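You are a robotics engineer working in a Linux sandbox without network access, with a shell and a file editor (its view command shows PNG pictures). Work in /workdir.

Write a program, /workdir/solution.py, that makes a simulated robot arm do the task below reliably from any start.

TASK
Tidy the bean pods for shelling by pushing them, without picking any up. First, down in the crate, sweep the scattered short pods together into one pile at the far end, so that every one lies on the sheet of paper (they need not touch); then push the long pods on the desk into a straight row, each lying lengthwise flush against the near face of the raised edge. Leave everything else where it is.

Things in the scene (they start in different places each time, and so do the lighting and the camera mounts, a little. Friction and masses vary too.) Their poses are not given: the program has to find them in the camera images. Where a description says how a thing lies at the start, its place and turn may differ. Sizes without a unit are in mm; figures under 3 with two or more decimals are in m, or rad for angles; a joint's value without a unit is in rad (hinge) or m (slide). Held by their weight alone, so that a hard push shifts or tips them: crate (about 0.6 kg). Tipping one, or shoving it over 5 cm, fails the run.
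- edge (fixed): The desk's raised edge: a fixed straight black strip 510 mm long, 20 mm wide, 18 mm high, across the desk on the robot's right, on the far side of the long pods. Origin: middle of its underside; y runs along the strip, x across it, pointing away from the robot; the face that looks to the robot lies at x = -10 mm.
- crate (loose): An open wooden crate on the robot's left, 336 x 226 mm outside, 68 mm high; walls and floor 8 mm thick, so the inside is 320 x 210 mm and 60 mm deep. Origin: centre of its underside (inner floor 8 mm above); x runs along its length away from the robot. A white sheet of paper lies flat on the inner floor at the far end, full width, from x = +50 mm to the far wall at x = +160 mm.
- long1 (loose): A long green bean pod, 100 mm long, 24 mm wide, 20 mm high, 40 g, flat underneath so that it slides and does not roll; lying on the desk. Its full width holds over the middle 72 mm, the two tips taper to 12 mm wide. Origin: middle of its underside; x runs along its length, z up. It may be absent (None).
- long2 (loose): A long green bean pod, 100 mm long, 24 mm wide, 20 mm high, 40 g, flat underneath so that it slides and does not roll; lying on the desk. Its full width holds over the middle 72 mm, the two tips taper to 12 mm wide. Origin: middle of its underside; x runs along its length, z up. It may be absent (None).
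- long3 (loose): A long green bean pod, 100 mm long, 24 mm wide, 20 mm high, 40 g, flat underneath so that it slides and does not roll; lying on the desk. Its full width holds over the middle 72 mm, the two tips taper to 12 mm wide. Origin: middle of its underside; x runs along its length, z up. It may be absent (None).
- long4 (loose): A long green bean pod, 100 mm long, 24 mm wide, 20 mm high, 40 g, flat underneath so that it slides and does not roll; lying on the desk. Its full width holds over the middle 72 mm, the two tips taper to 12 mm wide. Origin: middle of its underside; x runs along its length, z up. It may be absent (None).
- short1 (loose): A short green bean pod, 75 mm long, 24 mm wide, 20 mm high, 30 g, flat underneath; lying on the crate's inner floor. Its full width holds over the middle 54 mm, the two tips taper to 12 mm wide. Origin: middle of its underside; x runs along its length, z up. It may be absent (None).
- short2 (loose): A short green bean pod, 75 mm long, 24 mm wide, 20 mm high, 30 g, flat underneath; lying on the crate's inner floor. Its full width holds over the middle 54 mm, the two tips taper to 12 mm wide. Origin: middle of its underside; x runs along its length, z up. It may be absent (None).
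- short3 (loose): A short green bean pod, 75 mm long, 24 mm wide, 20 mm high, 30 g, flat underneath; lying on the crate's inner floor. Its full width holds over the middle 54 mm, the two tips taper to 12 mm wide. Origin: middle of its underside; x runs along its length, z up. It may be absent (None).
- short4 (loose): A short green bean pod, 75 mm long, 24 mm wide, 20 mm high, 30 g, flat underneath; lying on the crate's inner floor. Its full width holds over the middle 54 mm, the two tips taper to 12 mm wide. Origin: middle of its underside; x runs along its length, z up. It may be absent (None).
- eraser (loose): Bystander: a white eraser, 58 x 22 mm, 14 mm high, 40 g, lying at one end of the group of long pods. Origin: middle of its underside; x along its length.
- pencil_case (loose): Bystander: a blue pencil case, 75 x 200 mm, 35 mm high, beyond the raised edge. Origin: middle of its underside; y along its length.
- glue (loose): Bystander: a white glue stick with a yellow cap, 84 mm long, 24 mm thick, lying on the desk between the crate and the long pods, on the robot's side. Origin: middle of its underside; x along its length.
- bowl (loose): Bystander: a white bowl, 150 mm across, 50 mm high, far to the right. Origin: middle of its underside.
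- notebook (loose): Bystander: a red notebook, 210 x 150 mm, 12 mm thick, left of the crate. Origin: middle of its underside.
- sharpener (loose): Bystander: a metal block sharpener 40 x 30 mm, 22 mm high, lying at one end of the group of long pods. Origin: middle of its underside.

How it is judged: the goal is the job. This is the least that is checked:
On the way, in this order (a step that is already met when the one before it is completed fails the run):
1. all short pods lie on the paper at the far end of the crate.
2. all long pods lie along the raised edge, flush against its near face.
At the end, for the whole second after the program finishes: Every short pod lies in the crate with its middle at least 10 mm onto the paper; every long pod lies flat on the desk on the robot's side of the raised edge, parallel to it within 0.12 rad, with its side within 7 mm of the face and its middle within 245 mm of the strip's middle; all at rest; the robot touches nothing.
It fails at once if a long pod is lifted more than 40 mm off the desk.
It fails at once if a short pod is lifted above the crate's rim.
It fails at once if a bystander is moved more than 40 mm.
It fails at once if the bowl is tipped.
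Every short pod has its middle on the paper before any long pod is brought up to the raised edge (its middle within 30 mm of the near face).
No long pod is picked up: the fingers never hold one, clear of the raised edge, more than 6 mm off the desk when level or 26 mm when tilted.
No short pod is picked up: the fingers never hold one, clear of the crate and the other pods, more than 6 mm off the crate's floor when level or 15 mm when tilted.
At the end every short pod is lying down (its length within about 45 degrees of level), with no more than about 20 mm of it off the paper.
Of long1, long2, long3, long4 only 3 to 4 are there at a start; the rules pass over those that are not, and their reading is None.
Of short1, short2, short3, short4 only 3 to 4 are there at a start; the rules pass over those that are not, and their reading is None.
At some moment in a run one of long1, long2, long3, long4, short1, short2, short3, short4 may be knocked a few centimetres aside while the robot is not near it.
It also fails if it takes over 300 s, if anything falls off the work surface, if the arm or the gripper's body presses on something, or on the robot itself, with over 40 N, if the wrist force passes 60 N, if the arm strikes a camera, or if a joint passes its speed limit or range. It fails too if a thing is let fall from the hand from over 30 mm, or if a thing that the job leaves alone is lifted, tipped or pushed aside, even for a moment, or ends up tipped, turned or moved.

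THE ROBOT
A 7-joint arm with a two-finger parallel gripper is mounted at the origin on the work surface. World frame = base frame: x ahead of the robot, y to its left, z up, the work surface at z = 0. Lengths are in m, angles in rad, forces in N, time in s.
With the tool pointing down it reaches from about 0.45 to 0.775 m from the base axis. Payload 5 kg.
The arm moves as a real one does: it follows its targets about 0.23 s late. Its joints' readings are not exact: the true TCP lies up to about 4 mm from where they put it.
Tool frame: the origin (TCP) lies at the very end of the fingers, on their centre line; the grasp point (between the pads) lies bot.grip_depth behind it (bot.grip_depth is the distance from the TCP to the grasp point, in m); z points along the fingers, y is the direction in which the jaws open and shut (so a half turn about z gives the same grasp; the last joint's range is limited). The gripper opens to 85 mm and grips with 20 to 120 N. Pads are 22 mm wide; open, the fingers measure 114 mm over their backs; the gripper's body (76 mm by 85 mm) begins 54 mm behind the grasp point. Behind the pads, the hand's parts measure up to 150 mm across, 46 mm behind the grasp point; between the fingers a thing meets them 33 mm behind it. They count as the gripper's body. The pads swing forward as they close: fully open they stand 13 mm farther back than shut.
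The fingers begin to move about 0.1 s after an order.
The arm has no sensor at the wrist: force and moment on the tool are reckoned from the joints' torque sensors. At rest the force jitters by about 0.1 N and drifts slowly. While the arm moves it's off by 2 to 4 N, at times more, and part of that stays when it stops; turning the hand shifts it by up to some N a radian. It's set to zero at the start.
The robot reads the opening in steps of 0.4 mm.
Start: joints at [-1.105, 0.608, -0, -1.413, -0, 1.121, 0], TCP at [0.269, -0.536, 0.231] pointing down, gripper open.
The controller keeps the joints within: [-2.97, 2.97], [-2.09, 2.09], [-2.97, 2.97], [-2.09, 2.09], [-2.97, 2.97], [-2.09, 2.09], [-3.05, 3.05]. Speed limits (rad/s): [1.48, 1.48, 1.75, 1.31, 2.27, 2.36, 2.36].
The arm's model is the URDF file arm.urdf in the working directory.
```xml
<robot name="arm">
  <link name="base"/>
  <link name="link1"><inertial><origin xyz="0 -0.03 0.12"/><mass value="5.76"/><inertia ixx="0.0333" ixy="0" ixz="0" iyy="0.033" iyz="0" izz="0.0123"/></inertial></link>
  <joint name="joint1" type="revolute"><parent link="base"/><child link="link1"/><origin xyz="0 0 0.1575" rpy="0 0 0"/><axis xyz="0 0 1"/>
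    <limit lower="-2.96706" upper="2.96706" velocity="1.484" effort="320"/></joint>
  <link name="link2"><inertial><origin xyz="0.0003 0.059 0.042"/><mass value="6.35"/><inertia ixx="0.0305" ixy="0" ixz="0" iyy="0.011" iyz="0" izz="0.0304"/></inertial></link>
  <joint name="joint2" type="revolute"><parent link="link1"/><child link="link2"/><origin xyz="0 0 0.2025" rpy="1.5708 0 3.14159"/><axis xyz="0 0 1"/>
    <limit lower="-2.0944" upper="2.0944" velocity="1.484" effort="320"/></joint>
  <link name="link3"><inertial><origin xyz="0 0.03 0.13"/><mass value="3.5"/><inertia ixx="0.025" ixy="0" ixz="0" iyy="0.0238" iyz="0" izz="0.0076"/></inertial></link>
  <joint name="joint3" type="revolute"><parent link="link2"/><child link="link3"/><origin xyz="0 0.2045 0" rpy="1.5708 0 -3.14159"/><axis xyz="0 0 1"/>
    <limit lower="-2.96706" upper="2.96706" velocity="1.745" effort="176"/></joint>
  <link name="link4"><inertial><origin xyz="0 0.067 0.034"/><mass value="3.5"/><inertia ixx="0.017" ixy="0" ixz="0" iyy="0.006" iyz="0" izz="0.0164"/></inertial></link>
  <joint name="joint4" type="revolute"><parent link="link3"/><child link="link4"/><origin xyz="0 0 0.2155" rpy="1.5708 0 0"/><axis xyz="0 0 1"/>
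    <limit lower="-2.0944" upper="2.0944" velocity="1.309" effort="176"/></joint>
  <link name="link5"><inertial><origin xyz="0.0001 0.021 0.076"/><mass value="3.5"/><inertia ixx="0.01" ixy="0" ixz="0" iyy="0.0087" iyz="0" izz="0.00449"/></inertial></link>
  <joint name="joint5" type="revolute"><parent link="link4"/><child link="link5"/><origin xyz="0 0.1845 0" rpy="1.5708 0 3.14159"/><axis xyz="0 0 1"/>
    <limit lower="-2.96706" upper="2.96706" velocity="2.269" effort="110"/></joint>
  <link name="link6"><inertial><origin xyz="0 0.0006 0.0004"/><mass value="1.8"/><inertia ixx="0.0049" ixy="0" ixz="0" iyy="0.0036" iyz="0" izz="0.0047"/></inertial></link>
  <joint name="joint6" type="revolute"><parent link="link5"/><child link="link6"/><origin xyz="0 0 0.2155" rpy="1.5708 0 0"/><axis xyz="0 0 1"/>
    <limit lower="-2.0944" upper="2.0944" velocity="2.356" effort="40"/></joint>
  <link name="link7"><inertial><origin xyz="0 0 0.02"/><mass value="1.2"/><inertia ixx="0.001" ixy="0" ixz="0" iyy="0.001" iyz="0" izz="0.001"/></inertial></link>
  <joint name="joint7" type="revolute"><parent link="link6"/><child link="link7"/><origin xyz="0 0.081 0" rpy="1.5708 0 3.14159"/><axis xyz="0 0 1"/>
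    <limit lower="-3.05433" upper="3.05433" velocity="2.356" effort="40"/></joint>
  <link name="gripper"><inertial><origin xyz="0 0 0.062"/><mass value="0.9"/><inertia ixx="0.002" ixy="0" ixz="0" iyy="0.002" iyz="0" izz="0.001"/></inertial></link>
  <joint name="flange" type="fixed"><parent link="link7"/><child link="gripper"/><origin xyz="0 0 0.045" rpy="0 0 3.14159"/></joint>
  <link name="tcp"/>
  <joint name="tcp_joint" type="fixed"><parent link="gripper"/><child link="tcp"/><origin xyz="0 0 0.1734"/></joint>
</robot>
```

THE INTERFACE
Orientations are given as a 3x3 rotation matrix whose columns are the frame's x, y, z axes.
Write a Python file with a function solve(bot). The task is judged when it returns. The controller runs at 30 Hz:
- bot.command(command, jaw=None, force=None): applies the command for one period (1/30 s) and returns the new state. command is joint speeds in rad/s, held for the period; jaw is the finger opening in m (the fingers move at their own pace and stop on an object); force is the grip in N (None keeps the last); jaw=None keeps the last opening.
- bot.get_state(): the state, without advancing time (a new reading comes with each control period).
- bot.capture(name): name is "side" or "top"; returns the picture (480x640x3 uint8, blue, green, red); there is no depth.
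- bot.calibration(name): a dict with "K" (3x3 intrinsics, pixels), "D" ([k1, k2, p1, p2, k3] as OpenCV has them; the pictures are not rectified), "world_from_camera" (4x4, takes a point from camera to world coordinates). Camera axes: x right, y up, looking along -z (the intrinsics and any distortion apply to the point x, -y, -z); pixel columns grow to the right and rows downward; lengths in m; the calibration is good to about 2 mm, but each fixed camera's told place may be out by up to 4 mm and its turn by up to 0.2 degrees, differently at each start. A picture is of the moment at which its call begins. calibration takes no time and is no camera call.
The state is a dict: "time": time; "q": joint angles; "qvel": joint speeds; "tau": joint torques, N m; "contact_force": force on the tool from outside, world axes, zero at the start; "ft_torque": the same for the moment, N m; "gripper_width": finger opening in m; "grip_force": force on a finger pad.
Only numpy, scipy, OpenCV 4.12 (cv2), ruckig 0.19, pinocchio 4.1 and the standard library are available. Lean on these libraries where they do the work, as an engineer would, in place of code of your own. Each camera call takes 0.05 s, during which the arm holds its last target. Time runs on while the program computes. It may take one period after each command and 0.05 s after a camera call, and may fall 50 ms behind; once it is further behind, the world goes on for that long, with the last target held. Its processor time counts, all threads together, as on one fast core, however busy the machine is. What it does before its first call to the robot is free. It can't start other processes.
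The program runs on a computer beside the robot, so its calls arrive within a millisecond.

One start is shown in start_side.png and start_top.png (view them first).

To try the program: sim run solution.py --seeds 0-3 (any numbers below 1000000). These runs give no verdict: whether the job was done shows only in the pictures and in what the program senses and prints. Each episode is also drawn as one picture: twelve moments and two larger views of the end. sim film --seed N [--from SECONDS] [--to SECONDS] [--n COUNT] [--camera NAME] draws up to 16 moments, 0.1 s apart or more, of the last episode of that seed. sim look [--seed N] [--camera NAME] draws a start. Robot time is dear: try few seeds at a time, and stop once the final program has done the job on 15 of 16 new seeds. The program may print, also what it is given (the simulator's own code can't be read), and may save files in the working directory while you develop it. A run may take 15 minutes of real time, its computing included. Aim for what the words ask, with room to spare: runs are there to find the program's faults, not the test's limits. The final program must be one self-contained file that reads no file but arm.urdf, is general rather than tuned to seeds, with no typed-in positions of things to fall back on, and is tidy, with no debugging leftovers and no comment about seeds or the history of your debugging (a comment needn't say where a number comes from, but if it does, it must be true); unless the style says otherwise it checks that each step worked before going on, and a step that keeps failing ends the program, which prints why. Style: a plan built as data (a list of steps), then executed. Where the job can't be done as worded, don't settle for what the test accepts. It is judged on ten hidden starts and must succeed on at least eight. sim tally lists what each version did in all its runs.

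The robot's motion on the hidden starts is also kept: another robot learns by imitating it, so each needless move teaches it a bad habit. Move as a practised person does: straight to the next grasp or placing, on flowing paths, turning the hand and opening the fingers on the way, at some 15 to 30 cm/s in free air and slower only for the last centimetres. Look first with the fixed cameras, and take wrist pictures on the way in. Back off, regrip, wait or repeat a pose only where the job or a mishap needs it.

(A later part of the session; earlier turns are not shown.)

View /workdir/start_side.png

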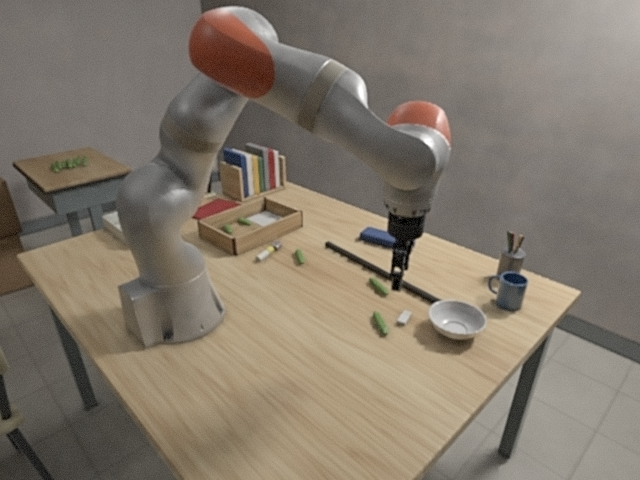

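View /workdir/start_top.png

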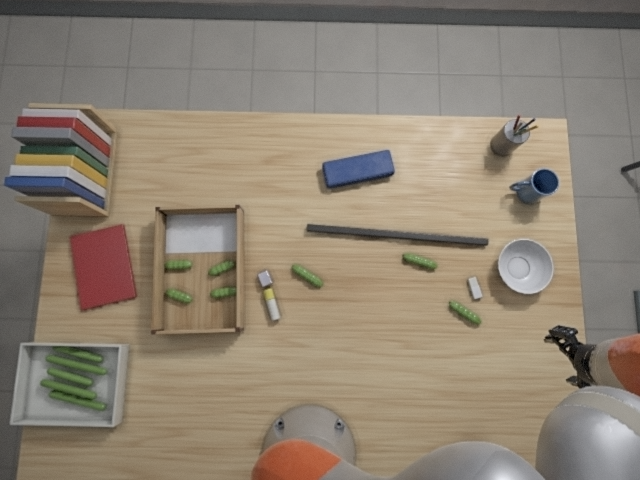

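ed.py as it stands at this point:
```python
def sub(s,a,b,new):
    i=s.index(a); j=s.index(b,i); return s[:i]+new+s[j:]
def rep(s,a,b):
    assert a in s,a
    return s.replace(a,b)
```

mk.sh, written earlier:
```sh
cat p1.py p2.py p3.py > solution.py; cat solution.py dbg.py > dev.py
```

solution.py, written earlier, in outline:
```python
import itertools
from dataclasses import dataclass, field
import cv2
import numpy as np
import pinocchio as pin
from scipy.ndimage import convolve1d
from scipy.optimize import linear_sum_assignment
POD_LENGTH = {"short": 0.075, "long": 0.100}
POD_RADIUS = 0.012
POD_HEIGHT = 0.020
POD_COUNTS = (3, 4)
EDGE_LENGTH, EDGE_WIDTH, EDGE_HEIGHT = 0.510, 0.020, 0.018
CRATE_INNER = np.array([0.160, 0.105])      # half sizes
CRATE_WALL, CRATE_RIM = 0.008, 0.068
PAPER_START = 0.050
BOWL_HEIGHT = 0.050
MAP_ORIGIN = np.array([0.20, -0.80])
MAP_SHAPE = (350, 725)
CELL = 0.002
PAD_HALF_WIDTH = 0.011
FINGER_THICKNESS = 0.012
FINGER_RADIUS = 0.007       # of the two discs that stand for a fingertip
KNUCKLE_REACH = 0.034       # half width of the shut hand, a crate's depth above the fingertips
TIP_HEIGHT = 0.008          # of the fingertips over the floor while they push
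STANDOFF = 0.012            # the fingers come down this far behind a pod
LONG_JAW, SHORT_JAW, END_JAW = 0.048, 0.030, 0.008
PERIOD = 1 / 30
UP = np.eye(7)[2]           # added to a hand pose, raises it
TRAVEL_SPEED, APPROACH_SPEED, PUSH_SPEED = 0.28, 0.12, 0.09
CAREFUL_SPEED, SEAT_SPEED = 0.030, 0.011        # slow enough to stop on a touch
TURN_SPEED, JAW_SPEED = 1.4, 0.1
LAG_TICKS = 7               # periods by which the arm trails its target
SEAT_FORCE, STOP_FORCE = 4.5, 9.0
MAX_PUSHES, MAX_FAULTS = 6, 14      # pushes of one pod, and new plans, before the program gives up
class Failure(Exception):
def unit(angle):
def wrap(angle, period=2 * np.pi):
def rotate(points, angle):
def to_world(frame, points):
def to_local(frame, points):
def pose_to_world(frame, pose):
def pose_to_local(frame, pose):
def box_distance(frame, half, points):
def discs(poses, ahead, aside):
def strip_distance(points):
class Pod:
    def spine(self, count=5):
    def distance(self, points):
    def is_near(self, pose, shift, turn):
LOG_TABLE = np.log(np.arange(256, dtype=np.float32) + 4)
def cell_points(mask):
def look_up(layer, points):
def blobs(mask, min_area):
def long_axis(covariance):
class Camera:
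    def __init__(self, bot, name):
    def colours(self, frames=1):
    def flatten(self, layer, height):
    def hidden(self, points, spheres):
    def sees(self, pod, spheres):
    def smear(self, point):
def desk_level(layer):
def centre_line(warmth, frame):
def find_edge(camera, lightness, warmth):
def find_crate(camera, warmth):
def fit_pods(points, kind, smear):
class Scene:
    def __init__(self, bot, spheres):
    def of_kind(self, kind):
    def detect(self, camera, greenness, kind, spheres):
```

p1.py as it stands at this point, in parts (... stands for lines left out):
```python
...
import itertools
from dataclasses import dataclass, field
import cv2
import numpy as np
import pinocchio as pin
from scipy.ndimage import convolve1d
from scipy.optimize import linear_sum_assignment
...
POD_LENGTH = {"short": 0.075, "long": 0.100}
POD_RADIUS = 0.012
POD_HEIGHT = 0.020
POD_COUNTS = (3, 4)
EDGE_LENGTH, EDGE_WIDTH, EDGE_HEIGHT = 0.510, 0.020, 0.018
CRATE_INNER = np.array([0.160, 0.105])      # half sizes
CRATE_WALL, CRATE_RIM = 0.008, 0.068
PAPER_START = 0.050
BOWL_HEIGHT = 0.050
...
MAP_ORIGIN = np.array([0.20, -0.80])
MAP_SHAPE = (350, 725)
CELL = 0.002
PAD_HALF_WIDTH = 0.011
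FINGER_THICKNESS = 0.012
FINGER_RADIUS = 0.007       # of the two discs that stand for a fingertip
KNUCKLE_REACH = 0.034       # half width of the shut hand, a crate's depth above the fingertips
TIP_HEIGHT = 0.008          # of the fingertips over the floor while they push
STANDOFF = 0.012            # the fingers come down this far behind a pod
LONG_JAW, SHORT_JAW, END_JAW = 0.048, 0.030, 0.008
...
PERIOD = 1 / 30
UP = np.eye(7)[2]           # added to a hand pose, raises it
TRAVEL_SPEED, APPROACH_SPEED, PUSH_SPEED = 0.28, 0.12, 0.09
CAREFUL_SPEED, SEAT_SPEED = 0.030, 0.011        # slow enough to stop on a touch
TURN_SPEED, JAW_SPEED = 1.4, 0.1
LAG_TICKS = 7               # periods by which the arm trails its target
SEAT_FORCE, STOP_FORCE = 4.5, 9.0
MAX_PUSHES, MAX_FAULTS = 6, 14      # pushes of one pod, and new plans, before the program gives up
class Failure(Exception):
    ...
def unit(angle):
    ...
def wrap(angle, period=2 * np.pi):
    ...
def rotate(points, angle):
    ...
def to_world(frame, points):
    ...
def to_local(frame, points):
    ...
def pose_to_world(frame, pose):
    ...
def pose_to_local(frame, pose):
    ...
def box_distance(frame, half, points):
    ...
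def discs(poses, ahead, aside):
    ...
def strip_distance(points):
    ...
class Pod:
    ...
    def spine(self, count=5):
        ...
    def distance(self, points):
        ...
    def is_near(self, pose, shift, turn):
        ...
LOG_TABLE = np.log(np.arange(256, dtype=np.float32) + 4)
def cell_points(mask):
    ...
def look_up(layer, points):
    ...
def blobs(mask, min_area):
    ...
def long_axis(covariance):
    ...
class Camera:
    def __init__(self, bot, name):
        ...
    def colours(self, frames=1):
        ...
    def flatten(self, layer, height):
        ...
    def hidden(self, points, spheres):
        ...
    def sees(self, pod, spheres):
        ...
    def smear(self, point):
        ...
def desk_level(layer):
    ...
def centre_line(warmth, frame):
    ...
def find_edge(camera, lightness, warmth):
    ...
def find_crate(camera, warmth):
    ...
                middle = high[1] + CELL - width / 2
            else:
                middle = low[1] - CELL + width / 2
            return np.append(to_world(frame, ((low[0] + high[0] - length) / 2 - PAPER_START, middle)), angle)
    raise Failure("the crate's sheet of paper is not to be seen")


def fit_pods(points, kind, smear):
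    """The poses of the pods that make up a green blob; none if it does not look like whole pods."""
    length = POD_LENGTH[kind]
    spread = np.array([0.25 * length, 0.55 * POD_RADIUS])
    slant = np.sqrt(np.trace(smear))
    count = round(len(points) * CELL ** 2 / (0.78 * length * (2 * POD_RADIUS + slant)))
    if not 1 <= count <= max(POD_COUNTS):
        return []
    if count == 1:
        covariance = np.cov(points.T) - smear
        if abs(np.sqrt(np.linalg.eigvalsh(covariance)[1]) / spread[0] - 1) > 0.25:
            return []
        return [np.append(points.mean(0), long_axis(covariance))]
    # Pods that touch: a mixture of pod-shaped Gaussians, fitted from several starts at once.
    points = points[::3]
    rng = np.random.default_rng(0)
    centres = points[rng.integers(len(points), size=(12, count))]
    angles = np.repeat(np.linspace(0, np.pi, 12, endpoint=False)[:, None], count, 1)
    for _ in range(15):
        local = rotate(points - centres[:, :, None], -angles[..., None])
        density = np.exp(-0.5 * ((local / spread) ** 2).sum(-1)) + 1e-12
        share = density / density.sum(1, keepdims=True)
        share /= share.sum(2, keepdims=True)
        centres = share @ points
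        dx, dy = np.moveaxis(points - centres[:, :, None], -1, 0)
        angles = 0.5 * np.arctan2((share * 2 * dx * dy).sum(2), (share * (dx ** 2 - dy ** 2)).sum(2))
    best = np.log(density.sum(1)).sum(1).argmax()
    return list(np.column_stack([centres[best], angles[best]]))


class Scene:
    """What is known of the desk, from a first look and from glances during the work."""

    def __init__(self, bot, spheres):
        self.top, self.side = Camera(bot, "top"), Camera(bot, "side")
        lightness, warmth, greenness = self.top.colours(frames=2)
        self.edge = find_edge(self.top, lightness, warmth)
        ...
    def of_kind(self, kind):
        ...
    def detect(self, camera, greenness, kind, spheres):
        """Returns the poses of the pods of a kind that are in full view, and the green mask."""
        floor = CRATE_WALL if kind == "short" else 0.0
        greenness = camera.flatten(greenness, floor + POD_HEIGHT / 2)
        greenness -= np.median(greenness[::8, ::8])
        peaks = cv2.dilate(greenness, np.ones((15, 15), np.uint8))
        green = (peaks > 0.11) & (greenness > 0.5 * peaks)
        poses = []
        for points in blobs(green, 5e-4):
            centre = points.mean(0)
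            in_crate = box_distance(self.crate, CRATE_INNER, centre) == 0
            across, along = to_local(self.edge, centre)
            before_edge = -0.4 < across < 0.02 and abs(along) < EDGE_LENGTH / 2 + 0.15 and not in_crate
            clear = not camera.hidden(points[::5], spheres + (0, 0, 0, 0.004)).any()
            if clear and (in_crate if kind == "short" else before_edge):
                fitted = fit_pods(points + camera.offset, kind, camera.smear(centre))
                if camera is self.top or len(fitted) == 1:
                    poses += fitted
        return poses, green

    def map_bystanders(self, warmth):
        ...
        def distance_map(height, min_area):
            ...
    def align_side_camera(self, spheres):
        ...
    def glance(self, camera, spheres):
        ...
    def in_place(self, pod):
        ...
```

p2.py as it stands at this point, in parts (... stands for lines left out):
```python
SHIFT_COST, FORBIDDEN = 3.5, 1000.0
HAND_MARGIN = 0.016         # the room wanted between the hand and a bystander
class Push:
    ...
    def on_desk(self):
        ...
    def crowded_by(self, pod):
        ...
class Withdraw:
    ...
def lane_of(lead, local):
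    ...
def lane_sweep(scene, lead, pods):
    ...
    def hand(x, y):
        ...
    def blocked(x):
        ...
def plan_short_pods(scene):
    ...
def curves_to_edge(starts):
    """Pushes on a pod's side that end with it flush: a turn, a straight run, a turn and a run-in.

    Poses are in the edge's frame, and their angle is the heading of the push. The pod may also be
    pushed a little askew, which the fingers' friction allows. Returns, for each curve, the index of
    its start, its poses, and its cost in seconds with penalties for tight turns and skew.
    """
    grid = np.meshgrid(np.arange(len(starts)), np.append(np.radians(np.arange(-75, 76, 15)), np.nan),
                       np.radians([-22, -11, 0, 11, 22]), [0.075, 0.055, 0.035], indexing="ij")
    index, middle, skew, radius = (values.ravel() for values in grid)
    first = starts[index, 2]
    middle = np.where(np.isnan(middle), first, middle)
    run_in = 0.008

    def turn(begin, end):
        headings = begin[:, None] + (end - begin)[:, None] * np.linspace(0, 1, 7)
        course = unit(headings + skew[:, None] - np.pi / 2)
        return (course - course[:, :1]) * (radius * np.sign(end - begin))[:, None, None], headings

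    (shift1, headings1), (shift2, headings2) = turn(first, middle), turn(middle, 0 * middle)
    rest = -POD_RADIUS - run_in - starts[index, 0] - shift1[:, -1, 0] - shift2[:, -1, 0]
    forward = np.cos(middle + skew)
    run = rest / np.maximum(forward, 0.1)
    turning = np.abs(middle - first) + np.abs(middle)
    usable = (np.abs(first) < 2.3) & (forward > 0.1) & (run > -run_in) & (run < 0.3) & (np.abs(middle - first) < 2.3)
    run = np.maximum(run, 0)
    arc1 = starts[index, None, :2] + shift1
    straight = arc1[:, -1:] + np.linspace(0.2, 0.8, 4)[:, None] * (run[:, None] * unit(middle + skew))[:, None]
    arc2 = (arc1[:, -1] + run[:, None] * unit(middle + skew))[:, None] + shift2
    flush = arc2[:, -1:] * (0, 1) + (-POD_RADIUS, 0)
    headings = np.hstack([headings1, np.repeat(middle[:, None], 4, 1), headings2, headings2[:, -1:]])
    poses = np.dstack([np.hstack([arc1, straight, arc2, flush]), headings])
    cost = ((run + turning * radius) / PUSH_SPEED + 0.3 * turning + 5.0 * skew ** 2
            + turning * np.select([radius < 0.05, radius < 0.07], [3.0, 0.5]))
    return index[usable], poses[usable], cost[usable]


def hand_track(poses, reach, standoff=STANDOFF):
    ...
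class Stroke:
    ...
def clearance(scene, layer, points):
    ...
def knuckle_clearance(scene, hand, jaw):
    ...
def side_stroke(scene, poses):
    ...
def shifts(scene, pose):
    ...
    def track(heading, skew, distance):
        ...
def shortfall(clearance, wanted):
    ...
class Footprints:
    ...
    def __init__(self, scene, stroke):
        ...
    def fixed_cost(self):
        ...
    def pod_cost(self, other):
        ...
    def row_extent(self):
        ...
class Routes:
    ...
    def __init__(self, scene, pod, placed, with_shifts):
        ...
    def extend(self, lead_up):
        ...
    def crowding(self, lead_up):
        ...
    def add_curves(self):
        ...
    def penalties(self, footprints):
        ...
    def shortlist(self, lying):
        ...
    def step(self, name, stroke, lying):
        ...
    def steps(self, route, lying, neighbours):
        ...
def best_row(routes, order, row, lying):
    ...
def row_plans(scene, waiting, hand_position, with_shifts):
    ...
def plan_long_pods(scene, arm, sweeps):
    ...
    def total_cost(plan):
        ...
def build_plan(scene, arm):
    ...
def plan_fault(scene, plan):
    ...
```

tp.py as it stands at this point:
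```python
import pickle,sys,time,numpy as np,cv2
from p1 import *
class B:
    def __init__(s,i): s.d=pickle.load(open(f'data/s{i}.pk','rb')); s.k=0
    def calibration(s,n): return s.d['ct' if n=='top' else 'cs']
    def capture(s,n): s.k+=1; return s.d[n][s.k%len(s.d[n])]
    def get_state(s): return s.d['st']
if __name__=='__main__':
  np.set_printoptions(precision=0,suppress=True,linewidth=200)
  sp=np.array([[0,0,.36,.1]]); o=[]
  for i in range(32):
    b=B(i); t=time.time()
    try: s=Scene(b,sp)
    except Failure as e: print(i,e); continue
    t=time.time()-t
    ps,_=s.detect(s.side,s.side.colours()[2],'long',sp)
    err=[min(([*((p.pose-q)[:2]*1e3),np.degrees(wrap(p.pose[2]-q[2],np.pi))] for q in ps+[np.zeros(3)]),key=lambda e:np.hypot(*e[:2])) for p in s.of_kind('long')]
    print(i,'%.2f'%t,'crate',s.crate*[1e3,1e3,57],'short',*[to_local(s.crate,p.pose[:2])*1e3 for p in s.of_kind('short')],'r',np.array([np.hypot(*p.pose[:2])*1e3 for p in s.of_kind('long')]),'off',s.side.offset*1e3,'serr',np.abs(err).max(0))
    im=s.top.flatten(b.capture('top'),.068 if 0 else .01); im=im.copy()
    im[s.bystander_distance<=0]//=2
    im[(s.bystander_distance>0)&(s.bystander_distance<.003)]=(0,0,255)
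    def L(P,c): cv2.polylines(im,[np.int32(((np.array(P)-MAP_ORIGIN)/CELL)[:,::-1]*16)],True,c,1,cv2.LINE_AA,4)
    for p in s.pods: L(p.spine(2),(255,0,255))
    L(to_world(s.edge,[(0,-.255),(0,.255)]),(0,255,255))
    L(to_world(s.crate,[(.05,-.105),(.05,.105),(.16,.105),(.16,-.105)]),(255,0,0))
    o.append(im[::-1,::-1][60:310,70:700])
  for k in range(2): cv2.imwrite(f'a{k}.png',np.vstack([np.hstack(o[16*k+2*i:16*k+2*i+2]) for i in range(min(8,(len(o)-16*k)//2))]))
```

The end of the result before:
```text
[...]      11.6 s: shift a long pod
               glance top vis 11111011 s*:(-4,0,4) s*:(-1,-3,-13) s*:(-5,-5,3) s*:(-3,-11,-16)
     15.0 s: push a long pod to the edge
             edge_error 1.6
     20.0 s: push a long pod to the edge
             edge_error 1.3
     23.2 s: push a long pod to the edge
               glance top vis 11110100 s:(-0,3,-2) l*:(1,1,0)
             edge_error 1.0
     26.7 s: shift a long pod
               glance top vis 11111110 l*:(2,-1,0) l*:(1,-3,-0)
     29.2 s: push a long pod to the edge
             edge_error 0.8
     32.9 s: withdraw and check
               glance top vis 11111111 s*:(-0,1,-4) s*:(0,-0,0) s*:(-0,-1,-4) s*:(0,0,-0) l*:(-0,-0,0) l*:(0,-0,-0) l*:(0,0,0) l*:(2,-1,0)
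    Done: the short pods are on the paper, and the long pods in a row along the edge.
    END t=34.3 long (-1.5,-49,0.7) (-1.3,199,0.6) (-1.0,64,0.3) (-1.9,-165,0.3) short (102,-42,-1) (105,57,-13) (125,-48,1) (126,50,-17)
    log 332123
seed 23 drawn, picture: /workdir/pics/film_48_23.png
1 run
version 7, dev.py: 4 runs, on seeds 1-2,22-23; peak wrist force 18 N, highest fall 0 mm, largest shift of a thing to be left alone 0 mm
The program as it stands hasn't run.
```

```bash
cd /workdir; cat > t4.py <<'E'
import pickle,sys,numpy as np,cv2,solution as S
L=pickle.load(open(f'logs/{sys.argv[1]}.pk','rb')); ims=L['img']
class B:
    k=0
    def calibration(s,n): return L['ct' if n=='top' else 'cs']
    def capture(s,n): s.k+=1; return ims[s.k-1][2]
b=B(); sp=np.array([[0,0,.36,.1]]); s=S.Scene(b,sp); b.k=len(ims)-1
g=s.top.colours()[2]; ps,m=s.detect(s.top,g,'long',sp)
print([ (S.pose_to_local(s.edge,p)*[1e3,1e3,57.3]).round(1) for p in ps],[len(x)*4 for x in S.blobs(m,5e-4)])
f=lambda x:cv2.resize(x[::-1,::-1][130:230,170:600],None,fx=4,fy=4,interpolation=cv2.INTER_CUBIC)
cv2.imwrite('a.png',np.vstack([f(s.top.flatten(ims[-1][2],.01)),f(np.dstack([m.astype('u1')*255]*3)),f(np.dstack([np.clip(s.top.flatten(g,.01)*700,0,255).astype('u1')]*3))]))
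E
python t4.py 314927
```

View /workdir/a.png

```text
[array([-10. , 202.6, -89.8]), array([  -9.3, -145.4,  -90.8]), array([ -8.4,  83. , -86.5]), array([ -9.1,  16.3, -80.5]), array([-11.8, -41.5, -83.5])] [4828, 2468, 2576, 5356, 2988, 2860, 1340]
```

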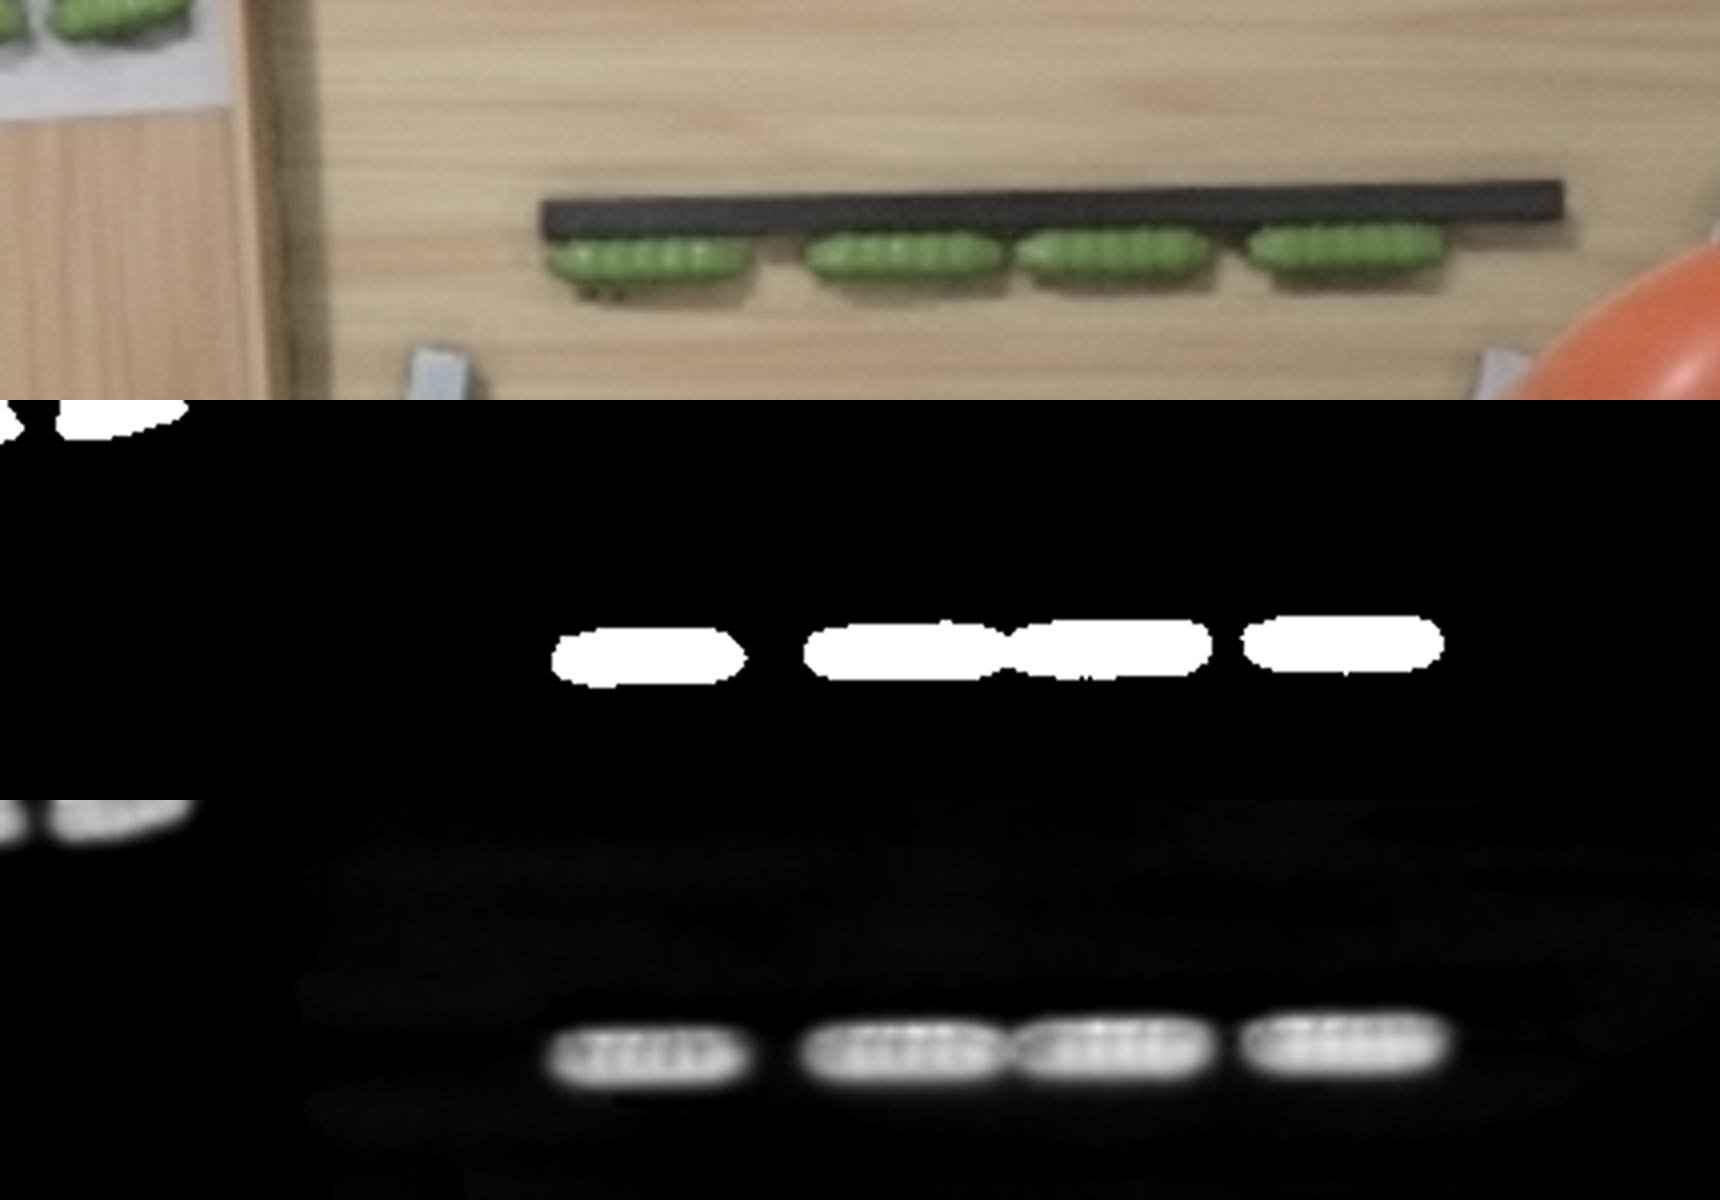

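```bash
cd /workdir; python - <<'E'
from ed import *
s=open('p1.py').read()
s=sub(s,"def fit_pods","class Scene",'''def fit_touching(points, spread, count):
    """Poses of pods that touch: a mixture of pod-shaped Gaussians, fitted from several starts at once."""
    centres = points[np.random.default_rng(0).integers(len(points), size=(12, count))]
    angles = np.repeat(np.linspace(0, np.pi, 12, endpoint=False)[:, None], count, 1)
    for _ in range(15):
        local = rotate(points - centres[:, :, None], -angles[..., None])
        density = np.exp(-0.5 * ((local / spread) ** 2).sum(-1)) + 1e-12
        share = density / density.sum(1, keepdims=True)
        share /= share.sum(2, keepdims=True)
        centres = share @ points
        dx, dy = np.moveaxis(points - centres[:, :, None], -1, 0)
        angles = 0.5 * np.arctan2((share * 2 * dx * dy).sum(2), (share * (dx ** 2 - dy ** 2)).sum(2))
    best = np.log(density.sum(1)).sum(1).argmax()
    return list(np.column_stack([centres[best], angles[best]]))


def fit_pods(points, kind, smear, most):
    """The poses of the fewest pods that cover a green blob; none if it does not look like whole pods."""
    spread = np.array([0.25 * POD_LENGTH[kind], 0.55 * POD_RADIUS])
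    blur = 0.003 + np.sqrt(np.trace(smear))
    filled = len(points) * CELL ** 2 / (POD_LENGTH[kind] * 2 * POD_RADIUS)
    for count in range(1, most + 1):
        if not 0.45 < filled / count < 1.7:
            continue
        if count == 1:
            covariance = np.cov(points.T) - smear
            whole = np.sqrt(np.linalg.eigvalsh(covariance)[1]) > 0.8 * spread[0]
            poses = [np.append(points.mean(0), long_axis(covariance))] if whole else []
        else:
            poses = fit_touching(points[::3], spread, count)
        if poses and (np.min([Pod(kind, pose).distance(points) for pose in poses], axis=0) < blur).mean() > 0.94:
            return poses
    return []


''')
s=rep(s,"""                fitted = fit_pods(points + camera.offset, kind, camera.smear(centre))
                if camera is self.top or len(fitted) == 1:
                    poses += fitted
""","""                most = max(POD_COUNTS) if camera is self.top else 1
                poses += fit_pods(points + camera.offset, kind, camera.smear(centre), most)
""")
open('p1.py','w').write(s)
s=open('p2.py').read()
s=rep(s,"(run > -run_in) &","(run > -3 * run_in) &")
s=rep(s,"    run = np.maximum(run, 0)\n","    cramped, run = np.maximum(-run - run_in, 0), np.maximum(run, 0)\n")
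s=rep(s,"""headings])
    cost = ((run + turning * radius) / PUSH_SPEED + 0.3 * turning + 5.0 * skew ** 2
""","""headings])
    poses[..., 0] = np.minimum(poses[..., 0], -POD_RADIUS)
    cost = ((run + turning * radius) / PUSH_SPEED + 0.3 * turning + 5.0 * skew ** 2 + 1000 * cramped
""")
open('p2.py','w').write(s)
E
sh mk.sh; python t4.py 314927; cat > t5.py <<'E'
# every logged picture: detections against the earlier version's counts, plus synthetic touching pods
import pickle,glob,numpy as np,cv2,time,solution as S
for f in sorted(glob.glob('logs/*.pk')):
    L=pickle.load(open(f,'rb')); ims=L['img']
    class B:
        k=0
        def calibration(s,n): return L['ct' if n=='top' else 'cs']
        def capture(s,n): s.k+=1; return ims[s.k-1][2]
    b=B(); sp=np.array([[0,0,.36,.1]]); s=S.Scene(b,sp); b.k=len(ims)-1; t=time.time(); g=s.top.colours()[2]
    print(len(s.of_kind('short')),len(s.of_kind('long')),[len(s.detect(s.top,g,k,sp)[0]) for k in ('short','long')],'%.0fms'%((time.time()-t)*1e3),end=' | ')
rng=np.random.default_rng(0); G=np.stack(np.meshgrid(*[np.arange(-.25,.25,.002)]*2),-1).reshape(-1,2); bad=0;n=0;errs=[]
for tr in range(400):
    kind=rng.choice(['short','long']); c=rng.integers(2,5); grow=rng.uniform(-.001,.002); pods=[S.Pod(kind,np.array([0,0,rng.uniform(0,3)]))]
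    while len(pods)<c:
        p=S.Pod(kind,rng.choice(pods).pose+[*rng.uniform(-.105,.105,2),rng.normal()*.35]); d=min(q.distance(p.spine(15)).min()-.012 for q in pods)
        if -.001<d<.001: pods.append(p)
    P=G[np.min([p.distance(G) for p in pods],0)<grow]
    r=S.fit_pods(P,kind,np.eye(2)*1e-6/2,4); n+=1
    e=max(min((np.linalg.norm(p.pose[:2]-q[:2]) for q in r),default=1) for p in pods)
    if len(r)!=c or e>.008: bad+=1; errs.append((kind[0],int(c),len(r),round(float(e)*1e3)))
print('\nbad',bad,n,errs)
E
python t5.py; python tp.py 2>&1 | head -0; sed -i 's/from p1 import/from solution import/' tp.py; python tp.py | sed 's/crate.*off/ /' | tr '\n' ';'; python fuzz.py long
```

View /workdir/a.png

```text
[array([-10. , 202.6, -89.8]), array([  -9.3, -145.4,  -90.8]), array([ -9.6,  72.1, -90.4]), array([ -9.8, -27.9, -89.9])] [4828, 2468, 2576, 5356, 2988, 2860, 1340]
4 4 [4, 4] 19ms | 4 3 [4, 3] 19ms | 3 3 [3, 3] 16ms | 4 4 [4, 4] 26ms | 4 4 [4, 4] 20ms | 4 3 [4, 3] 44ms | 4 4 [4, 4] 37ms | 3 4 [3, 4] 19ms | 3 3 [3, 3] 15ms | 4 4 [4, 4] 19ms | 3 3 [3, 3] 15ms | 4 4 [4, 4] 20ms | 3 3 [3, 3] 16ms | 3 3 [3, 3] 11ms | 3 4 [3, 4] 15ms | 4 4 [4, 4] 25ms | 
bad 5 400 [('l', 4, 4, 16), ('l', 4, 4, 15), ('s', 4, 4, 12), ('l', 4, 4, 18), ('l', 3, 3, 20)]
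0 0.10   [4. 2.] serr [4. 2. 2.];1 0.09   [ 1. 13.] serr [1. 2. 1.];2 0.09   [7. 4.] serr [1. 2. 2.];3 0.10   [-3. -9.] serr [ 61. 322.  52.];4 0.09   [ 0. -1.] serr [1. 2. 3.];5 0.08   [-4. -4.] serr [2. 2. 2.];6 0.10   [-6. -7.] serr [0. 1. 2.];7 0.10   [ 1. -6.] serr [0. 1. 1.];8 0.10   [3. 5.] serr [2. 2. 1.];9 0.10   [ 9. -3.] serr [3. 1. 2.];10 0.10   [-0. -8.] serr [2. 3. 2.];11 0.10   [-8. -5.] serr [2. 2. 3.];12 0.10   [ 5. -4.] serr [2. 1. 1.];13 0.10   [ 5. -0.] serr [1. 3. 3.];14 0.10   [1. 4.] serr [1. 1. 2.];15 0.09   [3. 3.] serr [1. 1. 1.];16 0.09   [-6. -5.] serr [0. 3. 1.];17 0.10   [-6.  1.] serr [1. 2. 2.];18 0.09   [-3. -6.] serr [1. 2. 2.];19 0.10   [-3. -2.] serr [1. 2. 3.];20 0.09   [-0. -2.] serr [1. 1. 2.];21 0.09   [10.  9.] serr [3. 2. 2.];22 0.10   [-1. -2.] serr [2. 4. 7.];23 0.10   [ 7. -1.] serr [1. 2. 3.];24 0.10   [-0. 10.] serr [1. 1. 1.];25 0.09   [-9. -5.] serr [1. 2. 2.];26 0.10   [-7. -2.] serr [2. 1. 0.];27 0.09   [10. -0.] serr [1. 1. 3.];28 0.09   [0. 4.] serr [0. 2. 1.];29 0.09   [3. 4.] serr [3. 1. 2.];30 0.10   [-3. -0.] serr [0. 1. 2.];31 0.09   [12.  2.] serr [1. 0. 3.];0 a long pod lies where it cannot be pushed without disturbing other things
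0 a long pod lies where it cannot be pushed without disturbing other things
[  7.74486509  12.1609928   18.33731128  22.90960649  50.36121871
 999.        ] 8 192
```

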